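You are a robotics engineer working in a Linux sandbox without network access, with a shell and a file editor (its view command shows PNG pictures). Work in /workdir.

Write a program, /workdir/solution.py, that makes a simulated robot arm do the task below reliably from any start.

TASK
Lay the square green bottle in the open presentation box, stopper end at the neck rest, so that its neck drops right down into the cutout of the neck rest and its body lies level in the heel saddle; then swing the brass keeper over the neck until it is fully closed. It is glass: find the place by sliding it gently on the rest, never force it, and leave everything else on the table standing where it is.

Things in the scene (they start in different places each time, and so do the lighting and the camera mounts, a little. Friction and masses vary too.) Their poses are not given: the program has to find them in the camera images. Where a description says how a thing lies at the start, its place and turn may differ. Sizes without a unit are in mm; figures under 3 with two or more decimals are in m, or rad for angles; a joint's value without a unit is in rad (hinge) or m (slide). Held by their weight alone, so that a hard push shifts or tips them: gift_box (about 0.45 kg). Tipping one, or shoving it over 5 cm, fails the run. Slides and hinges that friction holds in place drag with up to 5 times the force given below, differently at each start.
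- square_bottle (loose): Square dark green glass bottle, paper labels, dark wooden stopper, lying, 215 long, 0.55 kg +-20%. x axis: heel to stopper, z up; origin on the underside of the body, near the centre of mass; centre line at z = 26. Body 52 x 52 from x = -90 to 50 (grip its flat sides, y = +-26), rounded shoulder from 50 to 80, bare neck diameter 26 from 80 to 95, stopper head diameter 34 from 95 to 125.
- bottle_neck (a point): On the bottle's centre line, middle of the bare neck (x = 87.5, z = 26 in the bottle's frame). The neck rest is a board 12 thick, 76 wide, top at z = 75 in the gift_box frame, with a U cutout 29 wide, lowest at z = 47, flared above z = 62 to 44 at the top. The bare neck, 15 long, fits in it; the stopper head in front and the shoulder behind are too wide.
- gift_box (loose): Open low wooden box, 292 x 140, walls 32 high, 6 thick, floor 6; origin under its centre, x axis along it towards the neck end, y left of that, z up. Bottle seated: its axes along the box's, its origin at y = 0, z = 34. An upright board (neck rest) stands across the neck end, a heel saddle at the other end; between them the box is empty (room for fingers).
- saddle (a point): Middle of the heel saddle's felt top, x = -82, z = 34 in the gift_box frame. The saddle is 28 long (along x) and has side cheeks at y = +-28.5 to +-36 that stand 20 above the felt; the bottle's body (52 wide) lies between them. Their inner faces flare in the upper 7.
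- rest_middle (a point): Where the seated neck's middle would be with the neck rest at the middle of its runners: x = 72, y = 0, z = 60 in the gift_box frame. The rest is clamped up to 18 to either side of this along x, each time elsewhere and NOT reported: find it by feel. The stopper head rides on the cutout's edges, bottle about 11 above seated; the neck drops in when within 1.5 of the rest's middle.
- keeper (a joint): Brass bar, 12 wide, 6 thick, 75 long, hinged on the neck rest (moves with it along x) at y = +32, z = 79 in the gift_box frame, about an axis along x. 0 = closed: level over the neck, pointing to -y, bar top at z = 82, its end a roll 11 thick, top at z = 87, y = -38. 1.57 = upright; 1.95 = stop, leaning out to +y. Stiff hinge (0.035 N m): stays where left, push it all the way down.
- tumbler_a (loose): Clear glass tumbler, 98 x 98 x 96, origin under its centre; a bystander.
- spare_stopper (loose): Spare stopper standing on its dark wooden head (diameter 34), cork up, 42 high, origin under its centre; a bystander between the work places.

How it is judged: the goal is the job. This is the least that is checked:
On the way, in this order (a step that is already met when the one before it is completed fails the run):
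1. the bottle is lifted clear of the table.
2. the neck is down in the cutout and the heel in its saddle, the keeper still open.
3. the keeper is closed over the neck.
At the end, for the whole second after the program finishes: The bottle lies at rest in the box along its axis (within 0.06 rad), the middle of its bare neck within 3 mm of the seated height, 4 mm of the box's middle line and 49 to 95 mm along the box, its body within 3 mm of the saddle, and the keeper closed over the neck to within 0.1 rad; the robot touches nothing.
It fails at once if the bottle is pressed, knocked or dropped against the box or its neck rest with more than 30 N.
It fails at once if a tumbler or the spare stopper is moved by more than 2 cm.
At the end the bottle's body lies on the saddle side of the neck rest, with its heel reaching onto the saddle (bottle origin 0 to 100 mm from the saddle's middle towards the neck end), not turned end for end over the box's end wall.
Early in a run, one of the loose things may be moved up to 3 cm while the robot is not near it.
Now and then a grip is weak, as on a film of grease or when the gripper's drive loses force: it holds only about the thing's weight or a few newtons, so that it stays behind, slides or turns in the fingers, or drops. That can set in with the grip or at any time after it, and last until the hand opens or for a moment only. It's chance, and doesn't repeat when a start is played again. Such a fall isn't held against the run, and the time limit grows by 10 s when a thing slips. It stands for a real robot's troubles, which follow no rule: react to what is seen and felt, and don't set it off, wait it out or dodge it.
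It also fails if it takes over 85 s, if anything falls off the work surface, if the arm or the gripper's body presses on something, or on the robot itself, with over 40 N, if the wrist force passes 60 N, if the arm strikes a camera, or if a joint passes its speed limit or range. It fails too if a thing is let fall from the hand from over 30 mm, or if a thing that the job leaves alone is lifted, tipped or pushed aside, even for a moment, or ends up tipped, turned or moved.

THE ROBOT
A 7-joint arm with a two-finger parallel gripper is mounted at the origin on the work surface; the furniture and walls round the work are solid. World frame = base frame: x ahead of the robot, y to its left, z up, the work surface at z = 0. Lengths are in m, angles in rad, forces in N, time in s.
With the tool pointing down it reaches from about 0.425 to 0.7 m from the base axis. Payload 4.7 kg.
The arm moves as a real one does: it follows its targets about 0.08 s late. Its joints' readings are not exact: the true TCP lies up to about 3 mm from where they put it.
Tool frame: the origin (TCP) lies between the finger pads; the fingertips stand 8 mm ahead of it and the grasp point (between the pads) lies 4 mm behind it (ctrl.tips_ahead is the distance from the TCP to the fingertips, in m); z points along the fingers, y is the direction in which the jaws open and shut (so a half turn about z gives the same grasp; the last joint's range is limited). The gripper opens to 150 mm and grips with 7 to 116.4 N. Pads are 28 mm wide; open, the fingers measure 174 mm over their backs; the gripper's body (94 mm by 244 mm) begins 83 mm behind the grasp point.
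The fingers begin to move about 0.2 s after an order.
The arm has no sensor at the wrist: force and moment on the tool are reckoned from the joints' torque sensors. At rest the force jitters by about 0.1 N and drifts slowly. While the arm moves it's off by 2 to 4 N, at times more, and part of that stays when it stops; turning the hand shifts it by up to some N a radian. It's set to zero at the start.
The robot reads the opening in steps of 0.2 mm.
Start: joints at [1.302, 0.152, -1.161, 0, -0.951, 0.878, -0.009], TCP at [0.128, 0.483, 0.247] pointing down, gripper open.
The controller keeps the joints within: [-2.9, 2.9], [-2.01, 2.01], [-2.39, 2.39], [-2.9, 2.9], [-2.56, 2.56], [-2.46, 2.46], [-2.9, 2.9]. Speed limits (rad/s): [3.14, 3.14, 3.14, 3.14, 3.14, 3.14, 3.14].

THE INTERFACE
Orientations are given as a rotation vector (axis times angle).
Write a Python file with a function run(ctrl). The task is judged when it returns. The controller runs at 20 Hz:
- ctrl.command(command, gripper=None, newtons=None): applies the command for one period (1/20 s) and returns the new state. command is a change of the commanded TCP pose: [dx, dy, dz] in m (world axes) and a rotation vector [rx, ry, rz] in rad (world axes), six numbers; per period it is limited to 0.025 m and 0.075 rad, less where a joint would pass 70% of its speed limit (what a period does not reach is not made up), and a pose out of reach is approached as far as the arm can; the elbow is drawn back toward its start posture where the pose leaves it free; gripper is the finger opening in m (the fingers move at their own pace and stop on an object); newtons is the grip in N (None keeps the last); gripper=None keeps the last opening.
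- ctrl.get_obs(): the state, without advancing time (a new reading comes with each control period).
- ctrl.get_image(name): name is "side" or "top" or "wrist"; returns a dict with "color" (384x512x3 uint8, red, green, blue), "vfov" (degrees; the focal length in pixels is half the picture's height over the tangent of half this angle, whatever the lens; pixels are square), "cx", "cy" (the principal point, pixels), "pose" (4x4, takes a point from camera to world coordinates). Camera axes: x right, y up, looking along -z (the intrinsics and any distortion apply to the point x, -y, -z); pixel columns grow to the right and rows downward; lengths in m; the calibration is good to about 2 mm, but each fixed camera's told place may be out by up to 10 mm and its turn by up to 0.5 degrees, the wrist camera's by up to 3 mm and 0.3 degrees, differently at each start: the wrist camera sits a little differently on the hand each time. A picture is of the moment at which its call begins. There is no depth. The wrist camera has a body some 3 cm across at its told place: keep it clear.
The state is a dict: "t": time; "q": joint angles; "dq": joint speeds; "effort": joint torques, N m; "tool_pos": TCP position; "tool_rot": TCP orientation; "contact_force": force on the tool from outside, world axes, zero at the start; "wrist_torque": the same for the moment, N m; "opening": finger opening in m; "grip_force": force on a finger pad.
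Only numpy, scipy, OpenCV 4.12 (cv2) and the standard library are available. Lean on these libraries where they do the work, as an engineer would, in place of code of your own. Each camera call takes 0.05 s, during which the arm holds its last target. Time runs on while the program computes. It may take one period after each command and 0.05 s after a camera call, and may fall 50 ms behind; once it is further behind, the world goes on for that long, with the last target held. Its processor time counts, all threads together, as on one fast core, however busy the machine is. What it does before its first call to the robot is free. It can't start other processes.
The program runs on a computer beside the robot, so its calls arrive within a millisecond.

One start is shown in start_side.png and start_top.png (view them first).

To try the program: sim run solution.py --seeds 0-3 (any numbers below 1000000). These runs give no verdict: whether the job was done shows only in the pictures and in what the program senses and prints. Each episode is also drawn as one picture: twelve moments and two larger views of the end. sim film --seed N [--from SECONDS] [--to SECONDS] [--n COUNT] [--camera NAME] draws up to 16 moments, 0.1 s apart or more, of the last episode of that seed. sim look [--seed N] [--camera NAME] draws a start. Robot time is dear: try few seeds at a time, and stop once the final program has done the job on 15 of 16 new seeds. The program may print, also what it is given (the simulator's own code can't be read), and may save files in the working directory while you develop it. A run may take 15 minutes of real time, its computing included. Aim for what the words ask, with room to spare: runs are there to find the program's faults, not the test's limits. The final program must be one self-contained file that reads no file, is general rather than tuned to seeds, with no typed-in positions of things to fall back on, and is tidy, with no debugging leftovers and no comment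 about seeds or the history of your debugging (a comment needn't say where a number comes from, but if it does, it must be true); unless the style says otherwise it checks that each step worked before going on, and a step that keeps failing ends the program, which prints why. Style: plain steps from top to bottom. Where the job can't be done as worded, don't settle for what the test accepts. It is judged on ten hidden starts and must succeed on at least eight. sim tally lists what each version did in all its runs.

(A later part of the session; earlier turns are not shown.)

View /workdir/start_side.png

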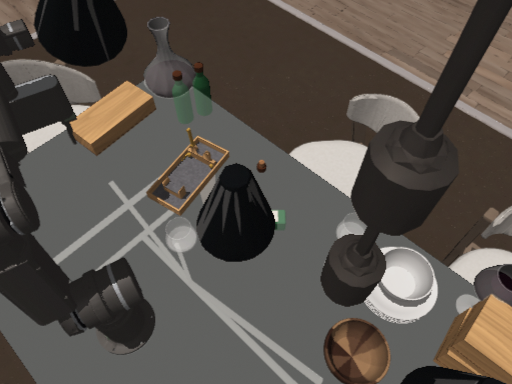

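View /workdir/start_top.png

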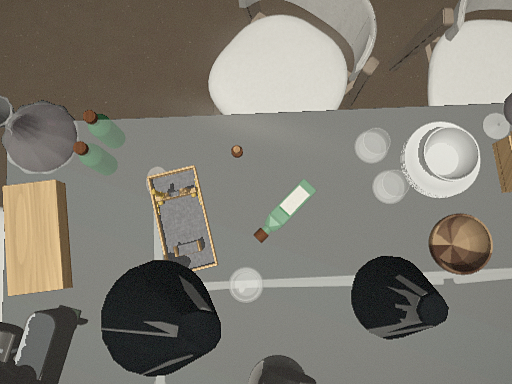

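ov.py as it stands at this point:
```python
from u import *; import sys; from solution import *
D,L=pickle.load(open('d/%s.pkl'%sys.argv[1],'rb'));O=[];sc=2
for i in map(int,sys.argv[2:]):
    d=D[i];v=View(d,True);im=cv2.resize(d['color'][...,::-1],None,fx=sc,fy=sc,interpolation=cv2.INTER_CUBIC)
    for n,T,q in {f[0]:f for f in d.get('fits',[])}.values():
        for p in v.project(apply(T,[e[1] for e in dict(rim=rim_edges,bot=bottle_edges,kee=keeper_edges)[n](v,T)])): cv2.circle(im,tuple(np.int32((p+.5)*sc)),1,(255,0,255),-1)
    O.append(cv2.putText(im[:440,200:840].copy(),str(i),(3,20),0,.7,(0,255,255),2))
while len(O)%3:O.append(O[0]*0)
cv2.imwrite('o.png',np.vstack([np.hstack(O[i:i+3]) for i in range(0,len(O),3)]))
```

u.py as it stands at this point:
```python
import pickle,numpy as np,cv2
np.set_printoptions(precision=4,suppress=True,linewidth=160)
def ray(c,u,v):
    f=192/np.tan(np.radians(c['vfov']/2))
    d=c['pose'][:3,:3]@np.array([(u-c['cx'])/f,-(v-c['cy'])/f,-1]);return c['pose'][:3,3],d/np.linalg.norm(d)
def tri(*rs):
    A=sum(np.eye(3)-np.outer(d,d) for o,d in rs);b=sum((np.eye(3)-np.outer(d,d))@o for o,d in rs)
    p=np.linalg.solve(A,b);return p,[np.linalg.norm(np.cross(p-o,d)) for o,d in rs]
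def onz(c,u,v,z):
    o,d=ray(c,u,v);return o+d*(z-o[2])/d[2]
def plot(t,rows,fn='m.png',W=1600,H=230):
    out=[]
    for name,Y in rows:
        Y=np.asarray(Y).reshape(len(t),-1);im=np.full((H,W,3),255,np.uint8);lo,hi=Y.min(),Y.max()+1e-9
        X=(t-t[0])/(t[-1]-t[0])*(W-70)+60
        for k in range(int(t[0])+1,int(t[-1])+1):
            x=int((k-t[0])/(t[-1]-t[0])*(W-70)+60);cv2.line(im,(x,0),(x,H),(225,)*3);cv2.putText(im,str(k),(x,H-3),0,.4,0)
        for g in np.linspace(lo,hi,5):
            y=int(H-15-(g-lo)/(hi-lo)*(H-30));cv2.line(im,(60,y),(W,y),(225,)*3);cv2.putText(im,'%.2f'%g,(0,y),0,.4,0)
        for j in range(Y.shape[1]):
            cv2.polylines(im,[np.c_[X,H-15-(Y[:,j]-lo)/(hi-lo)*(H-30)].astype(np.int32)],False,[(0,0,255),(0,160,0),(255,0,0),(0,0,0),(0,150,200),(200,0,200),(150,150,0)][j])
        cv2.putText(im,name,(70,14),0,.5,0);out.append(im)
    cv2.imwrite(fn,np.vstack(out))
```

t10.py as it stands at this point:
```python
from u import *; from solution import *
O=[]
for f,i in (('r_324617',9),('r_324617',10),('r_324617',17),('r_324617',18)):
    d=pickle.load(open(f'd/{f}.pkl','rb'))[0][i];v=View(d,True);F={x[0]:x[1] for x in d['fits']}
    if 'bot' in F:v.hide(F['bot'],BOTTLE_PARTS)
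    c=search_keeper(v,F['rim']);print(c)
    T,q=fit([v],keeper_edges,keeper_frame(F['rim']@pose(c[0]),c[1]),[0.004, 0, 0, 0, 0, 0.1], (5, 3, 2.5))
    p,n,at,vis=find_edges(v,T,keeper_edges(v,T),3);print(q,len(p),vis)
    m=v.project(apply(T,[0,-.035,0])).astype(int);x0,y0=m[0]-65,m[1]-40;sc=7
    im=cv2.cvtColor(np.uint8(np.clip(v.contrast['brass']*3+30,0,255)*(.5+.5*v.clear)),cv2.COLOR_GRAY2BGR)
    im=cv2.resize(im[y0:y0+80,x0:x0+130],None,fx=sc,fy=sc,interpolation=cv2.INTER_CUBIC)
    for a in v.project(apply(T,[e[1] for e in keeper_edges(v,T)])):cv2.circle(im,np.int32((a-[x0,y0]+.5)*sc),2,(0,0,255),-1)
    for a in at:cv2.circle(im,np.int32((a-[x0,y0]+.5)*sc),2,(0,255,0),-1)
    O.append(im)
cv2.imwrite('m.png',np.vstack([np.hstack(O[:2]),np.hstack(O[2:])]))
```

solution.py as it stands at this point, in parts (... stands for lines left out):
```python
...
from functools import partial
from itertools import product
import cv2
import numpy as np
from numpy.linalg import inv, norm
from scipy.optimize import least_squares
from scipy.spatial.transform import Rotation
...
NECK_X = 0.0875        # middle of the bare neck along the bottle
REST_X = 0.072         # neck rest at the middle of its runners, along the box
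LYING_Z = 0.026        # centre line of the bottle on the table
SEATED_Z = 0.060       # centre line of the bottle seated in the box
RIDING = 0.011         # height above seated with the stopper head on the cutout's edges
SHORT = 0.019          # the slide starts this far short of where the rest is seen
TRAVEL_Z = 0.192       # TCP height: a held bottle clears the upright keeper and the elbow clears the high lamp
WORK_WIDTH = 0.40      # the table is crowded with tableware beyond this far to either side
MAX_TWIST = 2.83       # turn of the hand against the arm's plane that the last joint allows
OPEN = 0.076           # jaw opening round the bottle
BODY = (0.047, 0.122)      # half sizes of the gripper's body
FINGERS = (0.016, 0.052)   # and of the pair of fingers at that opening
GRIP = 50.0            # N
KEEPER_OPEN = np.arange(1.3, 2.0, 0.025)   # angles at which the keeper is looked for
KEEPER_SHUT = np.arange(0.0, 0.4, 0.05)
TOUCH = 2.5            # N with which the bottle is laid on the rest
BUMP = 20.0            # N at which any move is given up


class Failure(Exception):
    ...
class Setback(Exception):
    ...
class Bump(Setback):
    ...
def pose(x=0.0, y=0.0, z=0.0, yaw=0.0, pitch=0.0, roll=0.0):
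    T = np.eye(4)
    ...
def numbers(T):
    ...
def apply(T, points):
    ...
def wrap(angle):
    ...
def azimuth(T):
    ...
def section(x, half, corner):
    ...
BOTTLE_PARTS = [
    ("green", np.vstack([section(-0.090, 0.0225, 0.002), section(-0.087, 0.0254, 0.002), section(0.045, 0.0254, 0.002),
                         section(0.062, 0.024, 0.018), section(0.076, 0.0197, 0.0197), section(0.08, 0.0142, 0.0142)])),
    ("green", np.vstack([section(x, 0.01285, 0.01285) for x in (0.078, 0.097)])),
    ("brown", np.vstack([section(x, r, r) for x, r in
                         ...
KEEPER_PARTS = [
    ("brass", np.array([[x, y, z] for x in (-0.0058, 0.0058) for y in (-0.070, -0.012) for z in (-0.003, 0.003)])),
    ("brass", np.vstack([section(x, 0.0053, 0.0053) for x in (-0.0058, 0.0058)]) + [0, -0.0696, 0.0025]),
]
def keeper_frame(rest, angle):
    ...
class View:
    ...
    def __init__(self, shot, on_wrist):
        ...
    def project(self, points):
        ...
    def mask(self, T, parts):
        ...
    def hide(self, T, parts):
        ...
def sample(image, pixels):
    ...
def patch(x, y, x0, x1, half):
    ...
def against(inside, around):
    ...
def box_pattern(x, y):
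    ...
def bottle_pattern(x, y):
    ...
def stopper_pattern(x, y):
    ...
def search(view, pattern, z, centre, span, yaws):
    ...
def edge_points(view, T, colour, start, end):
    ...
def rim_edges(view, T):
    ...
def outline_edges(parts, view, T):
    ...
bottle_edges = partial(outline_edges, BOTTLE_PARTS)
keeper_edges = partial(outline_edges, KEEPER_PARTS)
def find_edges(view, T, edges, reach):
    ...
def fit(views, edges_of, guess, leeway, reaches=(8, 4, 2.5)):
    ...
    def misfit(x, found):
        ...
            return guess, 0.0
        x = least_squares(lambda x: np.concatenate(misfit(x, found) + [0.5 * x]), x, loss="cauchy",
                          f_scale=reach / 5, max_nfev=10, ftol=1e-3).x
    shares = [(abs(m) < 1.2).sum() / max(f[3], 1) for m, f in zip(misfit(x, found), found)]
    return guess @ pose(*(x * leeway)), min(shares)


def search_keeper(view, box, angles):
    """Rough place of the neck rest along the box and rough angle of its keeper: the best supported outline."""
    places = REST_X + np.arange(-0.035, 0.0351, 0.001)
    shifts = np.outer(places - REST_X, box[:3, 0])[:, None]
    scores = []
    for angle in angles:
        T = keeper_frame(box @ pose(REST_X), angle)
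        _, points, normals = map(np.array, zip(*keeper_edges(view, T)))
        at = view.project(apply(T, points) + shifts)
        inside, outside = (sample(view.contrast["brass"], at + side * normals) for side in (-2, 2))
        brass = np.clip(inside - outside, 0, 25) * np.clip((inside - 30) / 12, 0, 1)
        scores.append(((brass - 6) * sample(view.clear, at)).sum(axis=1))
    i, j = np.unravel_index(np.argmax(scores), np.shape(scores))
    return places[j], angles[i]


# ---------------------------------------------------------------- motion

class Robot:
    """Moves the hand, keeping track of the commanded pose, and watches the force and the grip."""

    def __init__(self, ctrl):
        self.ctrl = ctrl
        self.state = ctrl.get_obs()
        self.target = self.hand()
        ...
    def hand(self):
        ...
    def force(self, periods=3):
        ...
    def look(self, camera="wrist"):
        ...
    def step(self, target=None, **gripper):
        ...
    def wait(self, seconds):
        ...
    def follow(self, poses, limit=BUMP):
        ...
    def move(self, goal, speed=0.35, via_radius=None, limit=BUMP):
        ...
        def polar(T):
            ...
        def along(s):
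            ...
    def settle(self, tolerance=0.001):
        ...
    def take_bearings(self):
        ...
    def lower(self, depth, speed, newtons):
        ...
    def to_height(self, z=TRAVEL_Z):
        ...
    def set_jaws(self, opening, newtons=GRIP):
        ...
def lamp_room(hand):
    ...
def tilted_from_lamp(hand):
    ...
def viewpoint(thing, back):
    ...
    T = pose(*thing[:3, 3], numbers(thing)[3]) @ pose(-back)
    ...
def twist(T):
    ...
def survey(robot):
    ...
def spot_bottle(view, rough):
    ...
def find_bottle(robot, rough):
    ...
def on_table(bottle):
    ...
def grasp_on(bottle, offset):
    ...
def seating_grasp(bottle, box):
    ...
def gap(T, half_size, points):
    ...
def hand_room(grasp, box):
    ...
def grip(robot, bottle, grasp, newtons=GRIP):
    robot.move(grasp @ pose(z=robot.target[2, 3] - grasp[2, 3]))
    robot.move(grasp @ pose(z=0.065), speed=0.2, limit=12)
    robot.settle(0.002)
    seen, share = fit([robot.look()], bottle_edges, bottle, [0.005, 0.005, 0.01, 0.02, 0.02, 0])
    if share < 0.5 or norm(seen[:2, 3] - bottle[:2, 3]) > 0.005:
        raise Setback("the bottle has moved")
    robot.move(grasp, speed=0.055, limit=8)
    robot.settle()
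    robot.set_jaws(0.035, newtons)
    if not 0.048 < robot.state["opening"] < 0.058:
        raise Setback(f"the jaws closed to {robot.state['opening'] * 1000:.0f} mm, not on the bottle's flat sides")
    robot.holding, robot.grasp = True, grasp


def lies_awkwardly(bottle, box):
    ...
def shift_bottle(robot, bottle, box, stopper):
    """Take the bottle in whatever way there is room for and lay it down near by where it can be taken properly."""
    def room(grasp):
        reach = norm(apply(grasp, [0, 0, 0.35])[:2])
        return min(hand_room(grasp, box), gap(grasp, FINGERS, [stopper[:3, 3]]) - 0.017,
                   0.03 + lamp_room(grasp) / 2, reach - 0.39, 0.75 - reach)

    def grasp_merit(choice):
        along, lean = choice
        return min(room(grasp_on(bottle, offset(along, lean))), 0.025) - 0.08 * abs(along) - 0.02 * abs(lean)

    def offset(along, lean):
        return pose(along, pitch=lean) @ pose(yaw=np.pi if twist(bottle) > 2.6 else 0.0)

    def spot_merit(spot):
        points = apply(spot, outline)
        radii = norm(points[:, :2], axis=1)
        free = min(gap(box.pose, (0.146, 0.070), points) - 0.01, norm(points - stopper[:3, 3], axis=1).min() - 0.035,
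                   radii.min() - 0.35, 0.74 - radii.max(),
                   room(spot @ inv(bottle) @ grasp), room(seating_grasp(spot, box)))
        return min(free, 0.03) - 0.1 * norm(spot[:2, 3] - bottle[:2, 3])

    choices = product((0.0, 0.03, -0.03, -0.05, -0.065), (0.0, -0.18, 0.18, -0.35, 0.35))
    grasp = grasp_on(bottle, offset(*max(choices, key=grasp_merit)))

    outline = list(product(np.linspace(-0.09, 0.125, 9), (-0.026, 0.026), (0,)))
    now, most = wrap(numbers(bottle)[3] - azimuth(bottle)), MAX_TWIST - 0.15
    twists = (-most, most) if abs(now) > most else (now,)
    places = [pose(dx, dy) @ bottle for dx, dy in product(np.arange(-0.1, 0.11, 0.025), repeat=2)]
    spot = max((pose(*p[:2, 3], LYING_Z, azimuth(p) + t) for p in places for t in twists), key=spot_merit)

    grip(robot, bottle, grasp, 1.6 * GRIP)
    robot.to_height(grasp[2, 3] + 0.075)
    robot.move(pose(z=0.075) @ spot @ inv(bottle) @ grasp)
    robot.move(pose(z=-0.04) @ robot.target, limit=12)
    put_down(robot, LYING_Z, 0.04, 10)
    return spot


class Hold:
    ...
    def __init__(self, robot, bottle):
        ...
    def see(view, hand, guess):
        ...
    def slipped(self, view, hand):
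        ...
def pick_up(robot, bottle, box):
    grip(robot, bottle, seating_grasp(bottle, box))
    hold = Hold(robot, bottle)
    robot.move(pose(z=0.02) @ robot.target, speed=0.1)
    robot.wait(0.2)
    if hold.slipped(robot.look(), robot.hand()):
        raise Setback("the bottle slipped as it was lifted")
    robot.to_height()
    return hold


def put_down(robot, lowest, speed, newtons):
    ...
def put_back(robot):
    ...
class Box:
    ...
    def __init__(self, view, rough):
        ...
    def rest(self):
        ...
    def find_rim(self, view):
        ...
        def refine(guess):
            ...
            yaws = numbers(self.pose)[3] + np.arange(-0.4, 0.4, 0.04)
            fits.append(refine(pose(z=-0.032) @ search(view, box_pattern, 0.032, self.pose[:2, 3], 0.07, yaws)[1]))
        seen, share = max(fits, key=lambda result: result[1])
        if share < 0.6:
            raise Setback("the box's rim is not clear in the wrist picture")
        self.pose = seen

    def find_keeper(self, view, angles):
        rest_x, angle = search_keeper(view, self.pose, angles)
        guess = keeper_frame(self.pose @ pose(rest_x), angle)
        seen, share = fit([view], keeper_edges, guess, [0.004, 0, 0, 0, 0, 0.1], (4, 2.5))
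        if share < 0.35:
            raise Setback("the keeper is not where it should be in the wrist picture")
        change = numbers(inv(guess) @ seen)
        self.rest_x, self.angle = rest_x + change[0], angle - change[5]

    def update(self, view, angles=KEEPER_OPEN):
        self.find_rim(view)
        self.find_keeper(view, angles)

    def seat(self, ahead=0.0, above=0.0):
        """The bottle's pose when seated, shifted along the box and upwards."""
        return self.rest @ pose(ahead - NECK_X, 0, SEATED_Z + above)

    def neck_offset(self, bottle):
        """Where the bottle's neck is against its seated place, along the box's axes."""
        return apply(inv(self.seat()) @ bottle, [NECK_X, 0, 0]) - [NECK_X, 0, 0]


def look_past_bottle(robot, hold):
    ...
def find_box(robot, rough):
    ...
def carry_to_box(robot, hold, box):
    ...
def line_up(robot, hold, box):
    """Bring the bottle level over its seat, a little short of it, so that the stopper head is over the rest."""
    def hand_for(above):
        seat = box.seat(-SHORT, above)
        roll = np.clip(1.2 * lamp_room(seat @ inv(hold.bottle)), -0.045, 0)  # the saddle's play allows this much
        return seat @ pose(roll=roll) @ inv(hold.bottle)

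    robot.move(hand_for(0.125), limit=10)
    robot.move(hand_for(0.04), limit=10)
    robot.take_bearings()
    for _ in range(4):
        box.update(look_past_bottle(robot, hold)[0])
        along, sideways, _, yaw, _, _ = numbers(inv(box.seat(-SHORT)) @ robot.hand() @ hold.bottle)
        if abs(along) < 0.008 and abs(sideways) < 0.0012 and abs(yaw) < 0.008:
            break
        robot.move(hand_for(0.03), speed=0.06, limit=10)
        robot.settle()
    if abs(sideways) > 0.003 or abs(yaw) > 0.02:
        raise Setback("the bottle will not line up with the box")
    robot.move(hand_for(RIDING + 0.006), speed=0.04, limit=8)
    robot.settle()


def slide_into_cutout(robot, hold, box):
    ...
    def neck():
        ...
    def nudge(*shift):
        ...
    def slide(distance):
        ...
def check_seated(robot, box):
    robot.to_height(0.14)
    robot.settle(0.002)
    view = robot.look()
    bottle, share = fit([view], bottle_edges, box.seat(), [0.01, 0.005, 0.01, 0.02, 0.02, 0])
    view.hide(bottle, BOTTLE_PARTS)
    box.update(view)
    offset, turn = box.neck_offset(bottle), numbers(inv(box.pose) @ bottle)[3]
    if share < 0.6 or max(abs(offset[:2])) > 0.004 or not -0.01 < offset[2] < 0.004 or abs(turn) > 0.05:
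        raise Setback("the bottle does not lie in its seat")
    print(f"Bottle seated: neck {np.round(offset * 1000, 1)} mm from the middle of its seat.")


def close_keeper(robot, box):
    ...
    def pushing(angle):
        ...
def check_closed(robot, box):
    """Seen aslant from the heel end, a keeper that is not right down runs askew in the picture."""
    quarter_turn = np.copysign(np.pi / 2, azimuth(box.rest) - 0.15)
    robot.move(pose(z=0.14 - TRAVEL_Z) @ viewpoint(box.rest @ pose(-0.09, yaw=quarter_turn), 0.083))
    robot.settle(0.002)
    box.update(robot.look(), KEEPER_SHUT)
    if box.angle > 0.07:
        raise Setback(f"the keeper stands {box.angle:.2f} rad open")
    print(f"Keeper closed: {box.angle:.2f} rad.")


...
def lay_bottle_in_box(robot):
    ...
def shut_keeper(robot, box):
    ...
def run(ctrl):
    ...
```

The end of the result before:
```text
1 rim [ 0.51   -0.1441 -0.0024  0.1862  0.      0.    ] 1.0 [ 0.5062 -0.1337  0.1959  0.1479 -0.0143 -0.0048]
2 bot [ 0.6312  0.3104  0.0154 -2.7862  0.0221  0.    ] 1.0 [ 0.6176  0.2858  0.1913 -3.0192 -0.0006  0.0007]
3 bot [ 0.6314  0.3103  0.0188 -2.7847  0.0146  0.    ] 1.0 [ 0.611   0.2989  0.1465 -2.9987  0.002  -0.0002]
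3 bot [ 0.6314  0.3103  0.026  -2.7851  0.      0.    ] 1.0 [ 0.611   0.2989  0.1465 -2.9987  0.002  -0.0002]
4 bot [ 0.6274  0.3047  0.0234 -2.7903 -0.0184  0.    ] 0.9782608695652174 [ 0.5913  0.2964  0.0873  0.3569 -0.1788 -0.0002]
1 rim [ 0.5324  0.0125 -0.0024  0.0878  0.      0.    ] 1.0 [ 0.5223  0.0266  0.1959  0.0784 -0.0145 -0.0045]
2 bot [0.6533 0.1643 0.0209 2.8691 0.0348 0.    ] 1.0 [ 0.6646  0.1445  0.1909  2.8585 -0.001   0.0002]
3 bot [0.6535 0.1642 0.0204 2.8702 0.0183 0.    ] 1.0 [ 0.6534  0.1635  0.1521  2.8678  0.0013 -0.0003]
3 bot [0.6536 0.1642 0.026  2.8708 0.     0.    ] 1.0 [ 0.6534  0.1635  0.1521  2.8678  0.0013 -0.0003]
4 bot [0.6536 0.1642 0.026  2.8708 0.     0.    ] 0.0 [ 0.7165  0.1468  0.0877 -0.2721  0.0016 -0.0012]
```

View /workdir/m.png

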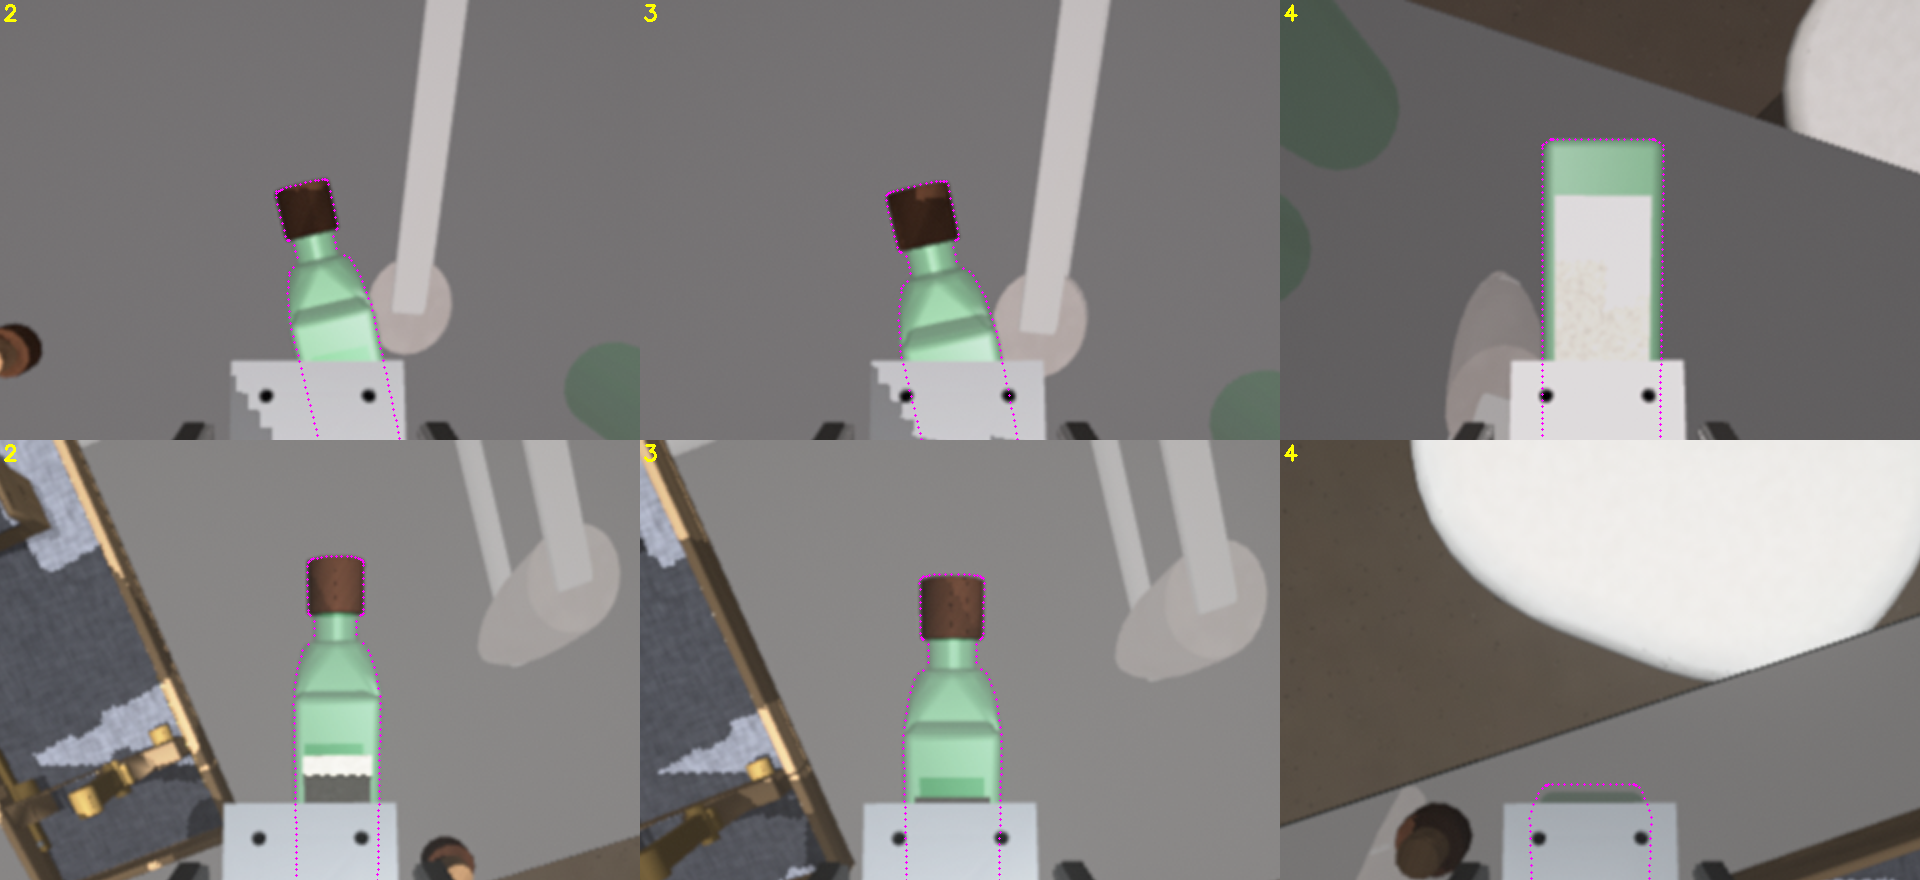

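```bash
cd /workdir; python3 - <<'E'
exec(open('ed.py').read())
between("def grip(","    robot.move(grasp, speed=0.055",'''def approach(robot, grasp):
    robot.move(grasp @ pose(z=robot.target[2, 3] - grasp[2, 3]))
    robot.move(grasp @ pose(z=0.065), speed=0.2, limit=12)
    robot.settle(0.002)


def grip(robot, grasp, newtons):
''')
rep("    grip(robot, bottle, grasp, 1.6 * GRIP)\n","    approach(robot, grasp)\n    grip(robot, grasp, 1.6 * GRIP)\n")
rep("    grip(robot, bottle, seating_grasp(bottle, box))\n",'''    grasp = seating_grasp(bottle, box)
    approach(robot, grasp)
    seen, share = fit([robot.look()], bottle_edges, bottle, [0.005, 0.005, 0.01, 0.02, 0.02, 0])
    if share < 0.5 or norm(seen[:2, 3] - bottle[:2, 3]) > 0.006:
        raise Setback("the bottle has moved")
    grip(robot, grasp, GRIP)
''')
save()
E
python3 mkdbg.py 0;sim run dbg.py --seeds 1003;  sim run dbg.py --seeds 1001
```

```text
seed 1003: ran (54.96 s, 1.01 s of it while the program computed)
  peaks (forces smoothed over 0.04 s; joint_speed as a share of its limit): {'wrist_N': 13.1, 'joint_speed': 0.5}
  printed:
      0.1 survey
      0.4 find_box
      3.7 find_bottle
      8.9 shift_bottle
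     17.9 put_down
     20.3 find_bottle
     25.9 pick_up
     31.0 carry_to_box
     34.5 line_up
     37.7 slide_into_cutout
     43.7 check_seated
    Bottle seated: neck [-0.3  0.4 -3.8] mm from the middle of its seat.
     44.8 close_keeper
     51.3 check_closed
    Keeper closed: -0.02 rad.
    log r_315092
seed 1003 drawn, picture: /workdir/pics/film_28_1003.png
1 run
seed 1001: ran (54.47 s, 1.42 s of it while the program computed)
  peaks (forces smoothed over 0.04 s; joint_speed as a share of its limit): {'wrist_N': 10.87, 'joint_speed': 0.54}
  printed:
      0.1 survey
      0.4 find_box
      4.3 find_bottle
     10.0 shift_bottle
     18.3 put_down
     20.7 find_bottle
     26.1 pick_up
     31.4 carry_to_box
     34.3 line_up
     37.8 slide_into_cutout
     43.7 check_seated
    Bottle seated: neck [ 0.5  0.5 -2.8] mm from the middle of its seat.
     44.8 close_keeper
     51.0 check_closed
    Keeper closed: -0.03 rad.
    log r_347205
seed 1001 drawn, picture: /workdir/pics/film_29_1001.png
1 run
```

```bash
cd /workdir; sim film --seed 1003 --from 12 --to 23 --n 12 --camera wrist
```

View /workdir/pics/film_28_1003.png

View /workdir/pics/part_6_1003.png

```text
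picture: /workdir/pics/part_6_1003.png
```

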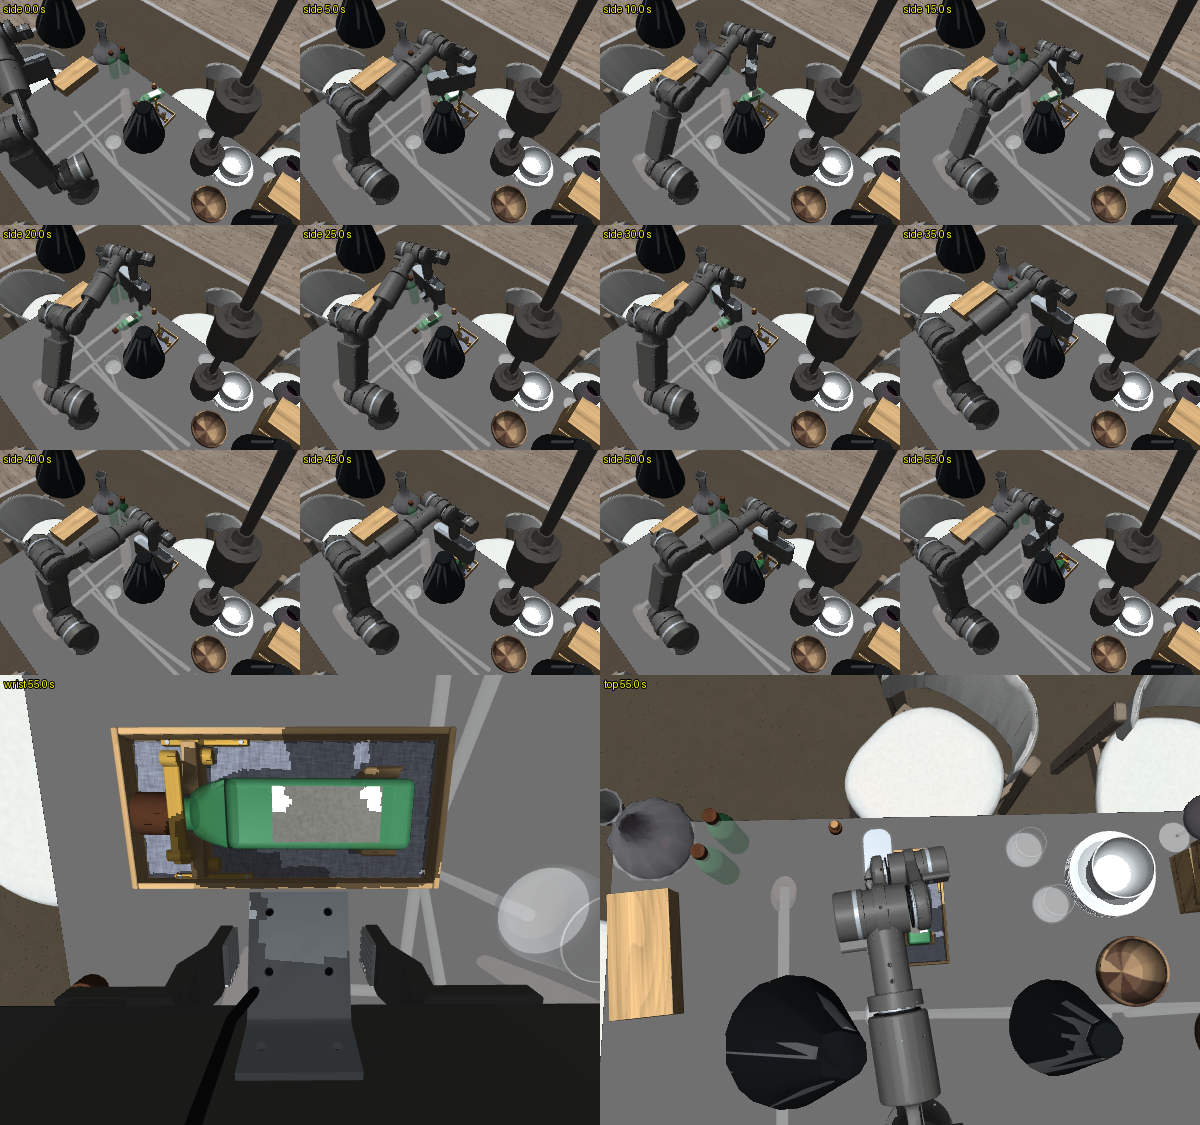

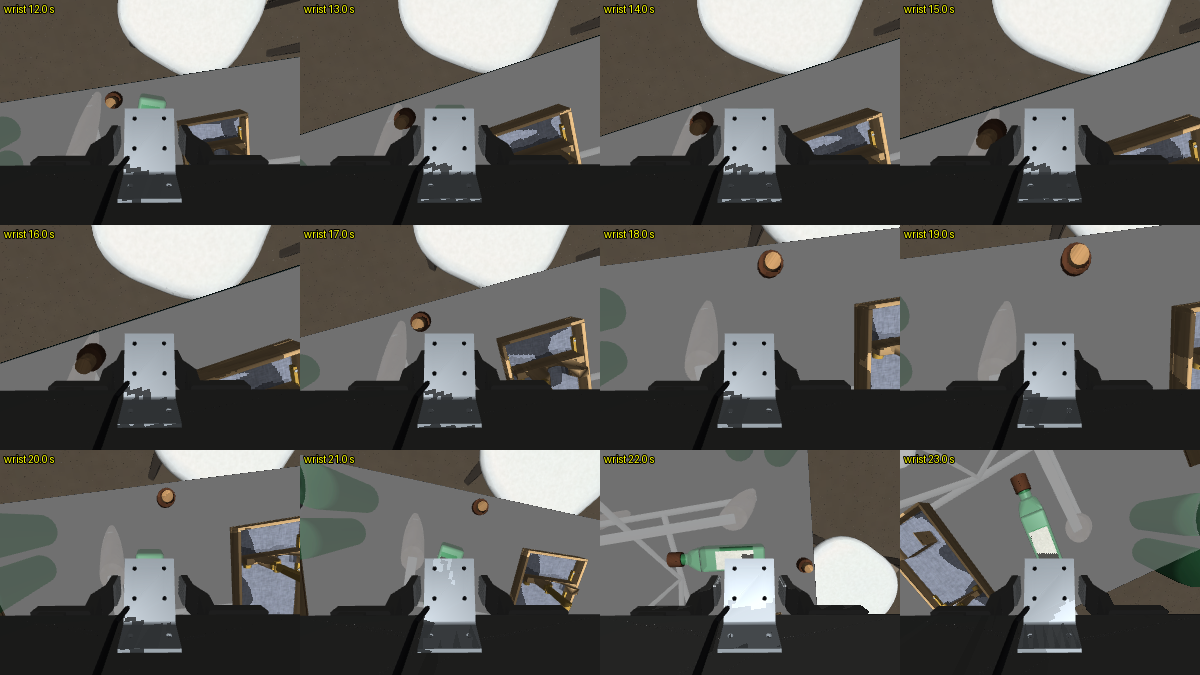

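```bash
cd /workdir; awk 'length>120' solution.py; sim run solution.py --seeds 2000-2003
```

```text
seed 2000: ran (67.01 s, 0.86 s of it while the program computed)
  peaks (forces smoothed over 0.04 s; joint_speed as a share of its limit): {'wrist_N': 13.78, 'joint_speed': 0.39}
  printed:
    Laying the bottle down as it is: the keeper is not where it should be in the wrist picture
    Starting again: the bottle does not lie in its seat
    Laying the bottle down as it is: the keeper is not where it should be in the wrist picture
    Starting again: the bottle does not lie in its seat
    Laying the bottle down as it is: the bottle catches on the rest
    Bottle seated: neck [ 1.9 -0.3 -2.6] mm from the middle of its seat.
    Keeper closed: -0.02 rad.
seed 2001: ran (34.41 s, 0.61 s of it while the program computed)
  peaks (forces smoothed over 0.04 s; joint_speed as a share of its limit): {'wrist_N': 10.56, 'joint_speed': 0.41}
  printed:
    Bottle seated: neck [ 0.5  0.3 -4. ] mm from the middle of its seat.
    Keeper closed: -0.03 rad.
seed 2002: ran (34.51 s, 0.56 s of it while the program computed)
  peaks (forces smoothed over 0.04 s; joint_speed as a share of its limit): {'wrist_N': 11.55, 'joint_speed': 0.65}
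  printed:
    Bottle seated: neck [ 0.5 -0.5 -1.8] mm from the middle of its seat.
    Keeper closed: 0.02 rad.
seed 2003: ran (34.51 s, 0.46 s of it while the program computed)
  peaks (forces smoothed over 0.04 s; joint_speed as a share of its limit): {'wrist_N': 12.61, 'joint_speed': 0.61}
  printed:
    Bottle seated: neck [ 0.1  0.3 -3.7] mm from the middle of its seat.
    Keeper closed: -0.03 rad.
seed 2000 drawn, picture: /workdir/pics/film_33_2000.png
seed 2001 drawn, picture: /workdir/pics/film_33_2001.png
seed 2002 drawn, picture: /workdir/pics/film_33_2002.png
seed 2003 drawn, picture: /workdir/pics/film_33_2003.png
4 run
```

```bash
cd /workdir; cat > hk3.py <<'E'
def _hook(cur,L,k):
    if cur.get('stage') in('put_down','slide_into_cutout'): raise Failure('enough')
    return k
E
python3 mkdbg.py 1 hk3.py; sim run dbg.py --seeds 2000 | tee out.txt; f=$(grep -o 'r_[0-9]*' out.txt|tail -1); n=$(python3 -c "import pickle;print(len(pickle.load(open('d/$f.pkl','rb'))[0])-1)"); python3 ov.py $f 1 $((n-1)) $n; sed -i "s/for f,i in (.*/for f,i in (('$f',$n),)*4:/; s/search_keeper(v,F\['rim'\])/search_keeper(v,F['rim'],KEEPER_OPEN)/; s/x0,y0=m\[0\]-65,m\[1\]-40/x0,y0=m[0]-65,max(0,m[1]-40)/" t10.py; python3 t10.py
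```

View /workdir/o.png

View /workdir/m.png

```text
seed 2000: ran (17.98 s, 0.78 s of it while the program computed)
  peaks (forces smoothed over 0.04 s; joint_speed as a share of its limit): {'wrist_N': 8.66, 'joint_speed': 0.22}
  printed:
      0.1 survey
      0.4 find_box
           1 rim [ 0.4763  0.3252 -0.0024  0.0058  0.      0.    ] 1.00
      2.8 find_bottle
           2 bot [ 0.4365  0.0066  0.0199 -0.0007  0.0156  0.    ] 1.00
           3 bot [0.4366 0.0066 0.0199 0.0009 0.0044 0.    ] 1.00
           3 bot [0.4366 0.0066 0.0196 0.0013 0.     0.    ] 1.00
      5.9 pick_up
           4 bot [ 0.4366  0.0067  0.0218 -0.      0.0019  0.    ] 1.00
           5 bot [ 0.4361  0.0074  0.0253  0.0025  0.     -0.0002] 0.97
           5 bot [ 0.4361  0.0074  0.0256  0.0025  0.0031 -0.0002] 0.98
           6 bot [ 0.4371  0.0074  0.0442  0.0021 -0.0039 -0.0001] 0.98
     11.6 carry_to_box
           7 bot [ 0.4959  0.3269  0.1917  0.0072 -0.0192 -0.0001] 0.90
           7 rim [ 0.4763  0.3384 -0.0023 -0.0041  0.      0.    ] 0.19
           7 rim [ 0.4957  0.348  -0.0022  0.0075  0.      0.    ] 0.94
     13.5 line_up
           8 bot [0.4607 0.3487 0.0989 0.0075 0.0127 0.0009] 0.92
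           8 rim [ 0.4957  0.3481 -0.002   0.0051  0.      0.    ] 0.92
           8 kee [ 0.5519  0.3804  0.077   0.0051  0.     -1.6694] 0.52
           9 bot [ 0.4454  0.3484  0.0863  0.0063 -0.0077 -0.0015] 0.84
           9 rim [ 0.4957  0.3481 -0.0019  0.0055  0.      0.    ] 0.93
           9 kee [ 0.5605  0.3804  0.0771  0.0055  0.     -1.4505] 0.32
    Laying the bottle down as it is: the keeper is not where it should be in the wrist picture
     16.7 put_down
    Stopped: enough
    log r_319625
seed 2000 drawn, picture: /workdir/pics/film_34_2000.png
1 run
(np.float64(0.06500000000000002), np.float64(1.4499999999999995))
0.32075471698113206 20 53
(np.float64(0.06500000000000002), np.float64(1.4499999999999995))
0.32075471698113206 20 53
(np.float64(0.06500000000000002), np.float64(1.4499999999999995))
0.32075471698113206 20 53
(np.float64(0.06500000000000002), np.float64(1.4499999999999995))
0.32075471698113206 20 53
```

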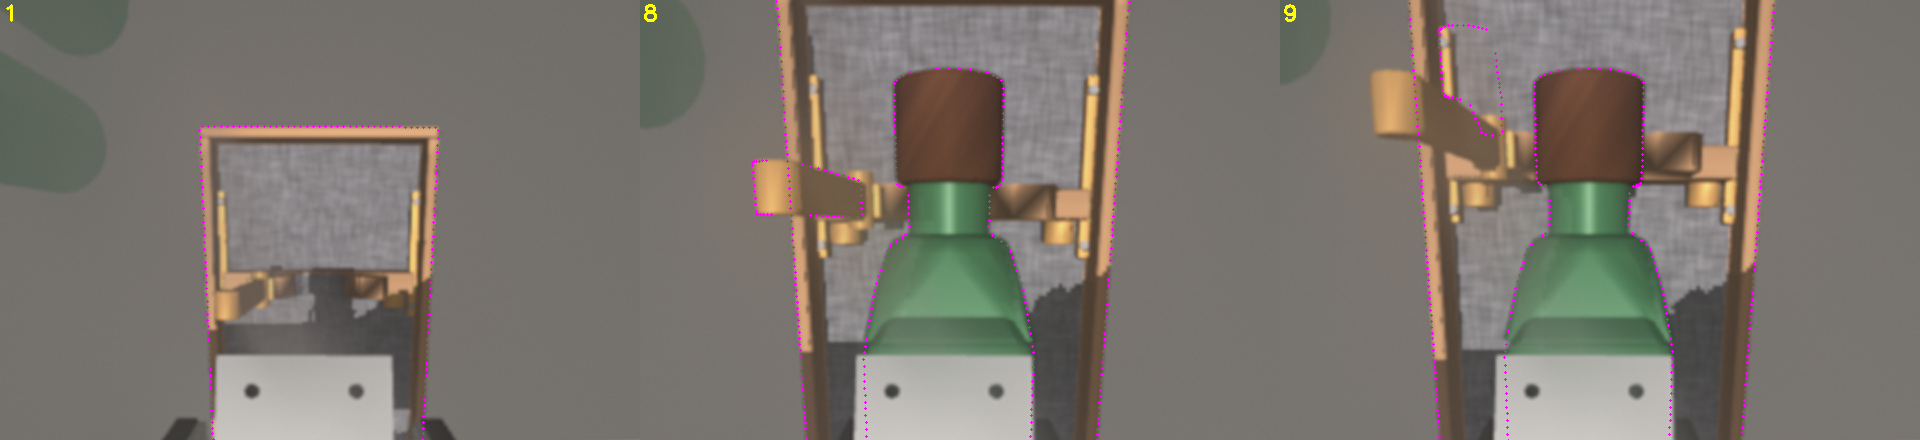

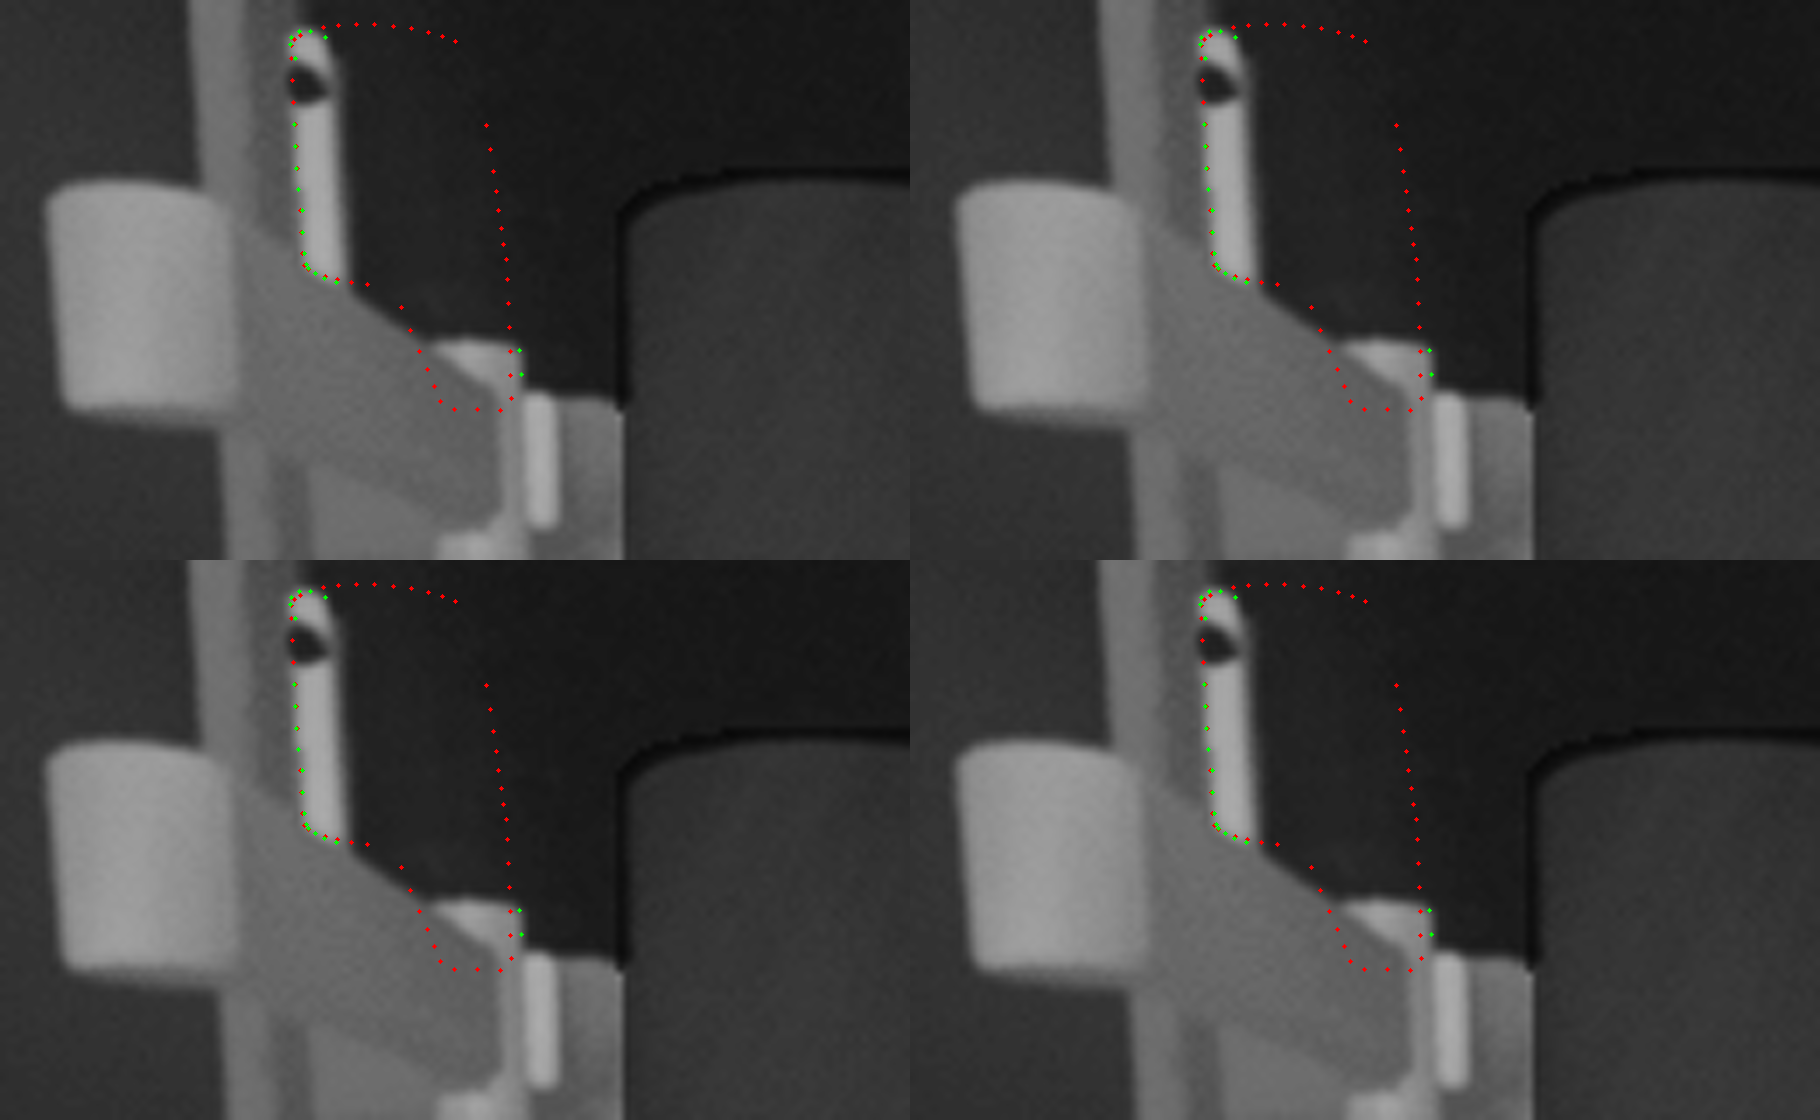

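```bash
cd /workdir; python3 - <<'E'
exec(open('ed.py').read())
between("def search_keeper","\n\n# ---------------------------------------------------------------- motion",'''def search_keeper(view, box, places, angles):
    """Rough place of the neck rest along the box and rough angle of its keeper: the best supported outline."""
    shifts = np.outer(places - places.mean(), box[:3, 0])[:, None]
    rest = box @ pose(places.mean())
    not_wood = (1 - view.likeness["wood"]) * view.clear
    rest_top = apply(rest, list(product((-0.004, 0, 0.004), (-0.035, -0.031, -0.027), (0.075,))))
    off_rest = sample(not_wood, view.project(rest_top + shifts)).mean(axis=1)
    scores = []
    for angle in angles:
        T = keeper_frame(rest, angle)
        _, points, normals = map(np.array, zip(*keeper_edges(view, T)))
        at = view.project(apply(T, points) + shifts)
        inside, outside = at - 2 * normals, at + 2 * normals
        fall = np.clip((sample(view.contrast["brass"], inside) - sample(view.contrast["brass"], outside)) / 20, 0, 1)
        support = (fall - 0.2 - 0.6 * sample(not_wood, inside)) * sample(view.clear, at)
        scores.append(support.sum(axis=1) - 15 * off_rest)
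    i, j = np.unravel_index(np.argmax(scores), np.shape(scores))
    return places[j], angles[i]
''')
between("    def find_keeper","    def seat(",'''    def find_keeper(self, view, angles):
        """Measure the rest's place and the keeper's angle. False if the picture does not show them well."""
        span = 0.035 if self.angle is None else 0.008
        rest_x, angle = search_keeper(view, self.pose, self.rest_x + np.arange(-span, span, 0.001), angles)
        guess = keeper_frame(self.pose @ pose(rest_x), angle)
        seen, share = fit([view], keeper_edges, guess, [0.004, 0, 0, 0, 0, 0.1], (4, 2.5))
        if share < 0.35:
            return False
        change = numbers(inv(guess) @ seen)
        self.rest_x, self.angle = rest_x + change[0], angle - change[5]
        return True

    def update(self, view):
        self.find_rim(view)
        if not self.find_keeper(view, KEEPER_OPEN) and self.angle is None:
            raise Setback("the open keeper is not clear in the wrist picture")

''')
rep("np.arange(1.3, 2.0, 0.025)","np.arange(1.45, 2.0, 0.02)")
rep('''    box.update(robot.look(), KEEPER_SHUT)
''','''    view = robot.look()
    box.find_rim(view)
    if not box.find_keeper(view, KEEPER_SHUT):
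        raise Setback("the keeper is not seen over the neck")
''')
save()
E
cat > t16.py <<'E'
from u import *; import solution as S; from solution import *; import sys,glob
f0=fit;Q=[0]
def f1(v,e,*a,**k):
    T,q=f0(v,e,*a,**k);Q[0]=q;return T,q
S.fit=f1
for f in sorted(glob.glob('d/r_*.pkl')):
  D=pickle.load(open(f,'rb'))[0]
  for i,d in enumerate(D):
    F={x[0]:x[1] for x in d.get('fits',[])}
    if 'rim' in F and 'kee' in F and 'bot' in F and d['obs']['tool_pos'][2]<.15:
      out=''
      for h,col in ((0,0),(.25,(150,145,140)),(.4,(130,130,130))):
        e=dict(d);im=d['color']*(1-h)+h*np.array(col)
        e['color']=np.uint8(cv2.GaussianBlur(im,(0,0),.01+h*3));v=View(e,True);v.hide(F['bot'],BOTTLE_PARTS)
        b=Box.__new__(Box);b.pose=F['rim'];b.rest_x=REST_X;b.angle=None
        ok=b.find_keeper(v,KEEPER_OPEN);out+=' | %.1f %.2f q%.2f'%(b.rest_x*1e3,b.angle or 0,Q[0])
      print(f[2:10],i,out)
E
python3 t16.py
```

```text
Traceback (most recent call last):
  File "/workdir/t16.py", line 14, in <module>
    e['color']=np.uint8(cv2.GaussianBlur(im,(0,0),.01+h*3));v=View(e,True);v.hide(F['bot'],BOTTLE_PARTS)
                        ~~~~~~~~~~~~~~~~^^^^^^^^^^^^^^^^^^
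cv2.error: OpenCV(4.12.0) /io/opencv/modules/imgproc/src/filter.simd.hpp:2998: error: (-213:The function/feature is not implemented) Unsupported combination of source format (=20), and buffer format (=21) in function 'getLinearRowFilter'
```

```bash
cd /workdir; sed -i 's/GaussianBlur(im,/GaussianBlur(np.float32(im),/' t16.py; python3 t16.py
```

```text
r_307136 7  | 75.4 1.70 q0.71 | 75.4 1.69 q0.51 | 75.3 1.69 q0.51
r_307136 8  | 75.2 1.69 q0.66 | 75.2 1.69 q0.66 | 75.3 1.69 q0.61
r_315092 10  | 80.4 1.68 q0.55 | 80.3 1.68 q0.45 | 80.3 1.68 q0.42
r_315092 11  | 79.7 1.68 q0.66 | 79.7 1.68 q0.63 | 79.7 1.68 q0.55
r_319625 8  | 56.4 1.67 q0.52 | 56.4 1.67 q0.48 | 56.5 1.67 q0.41
r_319625 9  | 56.9 1.67 q0.48 | 56.9 1.67 q0.45 | 72.0 0.00 q0.00
r_319740 8  | 91.1 1.83 q0.57 | 90.0 1.83 q0.39 | 91.4 1.83 q0.39
r_319740 9  | 91.0 1.83 q0.62 | 91.0 1.83 q0.54 | 91.0 1.83 q0.46
r_319740 11  | 90.3 1.82 q0.73 | 90.3 1.82 q0.70 | 90.4 1.82 q0.61
r_319740 23  | 91.0 1.83 q0.64 | 91.0 1.82 q0.54 | 91.1 1.82 q0.45
r_319740 24  | 91.0 1.83 q0.62 | 91.1 1.83 q0.49 | 91.1 1.83 q0.46
r_319740 25  | 90.3 1.83 q0.74 | 90.4 1.83 q0.71 | 90.3 1.83 q0.61
r_319740 26  | 90.4 1.82 q0.80 | 90.3 1.82 q0.68 | 90.4 1.82 q0.59
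r_322223 14  | 86.3 1.63 q0.68 | 86.2 1.63 q0.53 | 86.3 1.63 q0.49
r_322223 15  | 85.7 1.62 q0.69 | 85.7 1.62 q0.66 | 85.6 1.62 q0.56
r_324617 8  | 57.6 1.90 q0.79 | 57.7 1.90 q0.58 | 57.8 1.90 q0.47
r_324617 9  | 58.0 1.90 q0.75 | 58.0 1.90 q0.57 | 72.0 0.00 q0.00
r_324617 10  | 57.8 1.89 q0.81 | 57.9 1.89 q0.57 | 57.9 1.89 q0.47
r_330833 8  | 78.7 1.80 q0.63 | 78.6 1.80 q0.48 | 78.6 1.80 q0.45
r_330833 9  | 77.8 1.80 q0.70 | 77.9 1.80 q0.56 | 77.9 1.80 q0.53
r_341369 12  | 72.7 1.73 q0.63 | 72.7 1.73 q0.48 | 72.8 1.73 q0.48
r_341369 13  | 71.6 1.72 q0.63 | 71.5 1.72 q0.58 | 71.6 1.72 q0.50
r_344822 8  | 63.1 1.87 q0.71 | 63.2 1.87 q0.56 | 63.2 1.87 q0.52
r_344822 9  | 63.5 1.87 q0.63 | 63.5 1.87 q0.53 | 63.6 1.87 q0.42
r_344822 10  | 62.8 1.87 q0.73 | 62.8 1.87 q0.67 | 62.9 1.87 q0.53
r_346225 10  | 88.8 1.87 q0.73 | 88.8 1.87 q0.59 | 88.8 1.87 q0.53
r_346225 11  | 87.9 1.87 q0.71 | 87.9 1.87 q0.60 | 87.9 1.87 q0.53
r_347205 10  | 61.2 1.67 q0.73 | 61.3 1.67 q0.54 | 61.3 1.67 q0.48
r_347205 11  | 61.6 1.67 q0.61 | 61.6 1.67 q0.52 | 72.0 0.00 q0.00
r_347205 12  | 61.1 1.66 q0.57 | 61.1 1.66 q0.52 | 61.1 1.66 q0.55
r_352574 8  | 88.7 1.70 q0.56 | 88.8 1.70 q0.36 | 72.0 0.00 q0.35
r_352574 9  | 88.1 1.70 q0.74 | 88.1 1.70 q0.49 | 88.1 1.70 q0.46
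r_352574 10  | 88.1 1.70 q0.74 | 88.1 1.70 q0.49 | 88.2 1.70 q0.44
r_352574 11  | 87.5 1.70 q0.56 | 87.6 1.70 q0.51 | 87.6 1.69 q0.49
```

```bash
cd /workdir; python3 - <<'E'
exec(open('ed.py').read())
rep('''        if not self.find_keeper(view, KEEPER_OPEN) and self.angle is None:
            raise Setback("the open keeper is not clear in the wrist picture")
''','''        self.find_keeper(view, KEEPER_OPEN)
''')
rep("        if abs(along) < 0.008 and","        if box.angle is not None and abs(along) < 0.008 and")
rep('''    if abs(sideways) > 0.003 or''','''    if box.angle is None:
        raise Setback("the open keeper is not clear in the wrist picture")
    if abs(sideways) > 0.003 or''')
rep('''    if share < 0.6 or max(abs(offset[:2])) > 0.004 or not -0.01 < offset[2] < 0.004 or abs(turn) > 0.05:''',
'''    in_seat = max(abs(offset[:2])) < 0.004 and -0.01 < offset[2] < 0.004 and abs(turn) < 0.05
    if share < 0.6 or box.angle is None or not in_seat:''')
save()
E
awk 'length>120' solution.py; sim run solution.py --seeds 2000; sim run solution.py --seeds 3000-3003
```

```text
seed 2000: ran (33.72 s, 0.52 s of it while the program computed)
  peaks (forces smoothed over 0.04 s; joint_speed as a share of its limit): {'wrist_N': 13.68, 'joint_speed': 0.39}
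  printed:
    Bottle seated: neck [ 0.7 -0.3 -1.9] mm from the middle of its seat.
    Keeper closed: -0.02 rad.
seed 2000 drawn, picture: /workdir/pics/film_35_2000.png
1 run
seed 3000: ran (33.87 s, 0.57 s of it while the program computed)
  peaks (forces smoothed over 0.04 s; joint_speed as a share of its limit): {'wrist_N': 11.8, 'joint_speed': 0.37}
  printed:
    Bottle seated: neck [ 0.1 -0.3 -4.4] mm from the middle of its seat.
    Keeper closed: -0.03 rad.
seed 3001: ran (34.73 s, 0.47 s of it while the program computed)
  peaks (forces smoothed over 0.04 s; joint_speed as a share of its limit): {'wrist_N': 14.32, 'joint_speed': 0.39}
  printed:
    Bottle seated: neck [-0.4 -0.2 -4.2] mm from the middle of its seat.
    Keeper closed: -0.04 rad.
seed 3002: ran (35.38 s, 0.47 s of it while the program computed)
  peaks (forces smoothed over 0.04 s; joint_speed as a share of its limit): {'wrist_N': 12.7, 'joint_speed': 0.4}
  printed:
    Bottle seated: neck [ 0.1  0.3 -4.1] mm from the middle of its seat.
    Pushing the keeper again: the hand met something in its way
    Keeper closed: -0.01 rad.
seed 3003: ran (34.73 s, 0.58 s of it while the program computed)
  peaks (forces smoothed over 0.04 s; joint_speed as a share of its limit): {'wrist_N': 11.81, 'joint_speed': 0.47}
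  printed:
    Bottle seated: neck [-0.3  0.1 -2.4] mm from the middle of its seat.
    Keeper closed: -0.03 rad.
seed 3000 drawn, picture: /workdir/pics/film_39_3000.png
seed 3001 drawn, picture: /workdir/pics/film_39_3001.png
seed 3002 drawn, picture: /workdir/pics/film_39_3002.png
seed 3003 drawn, picture: /workdir/pics/film_39_3003.png
4 run
```

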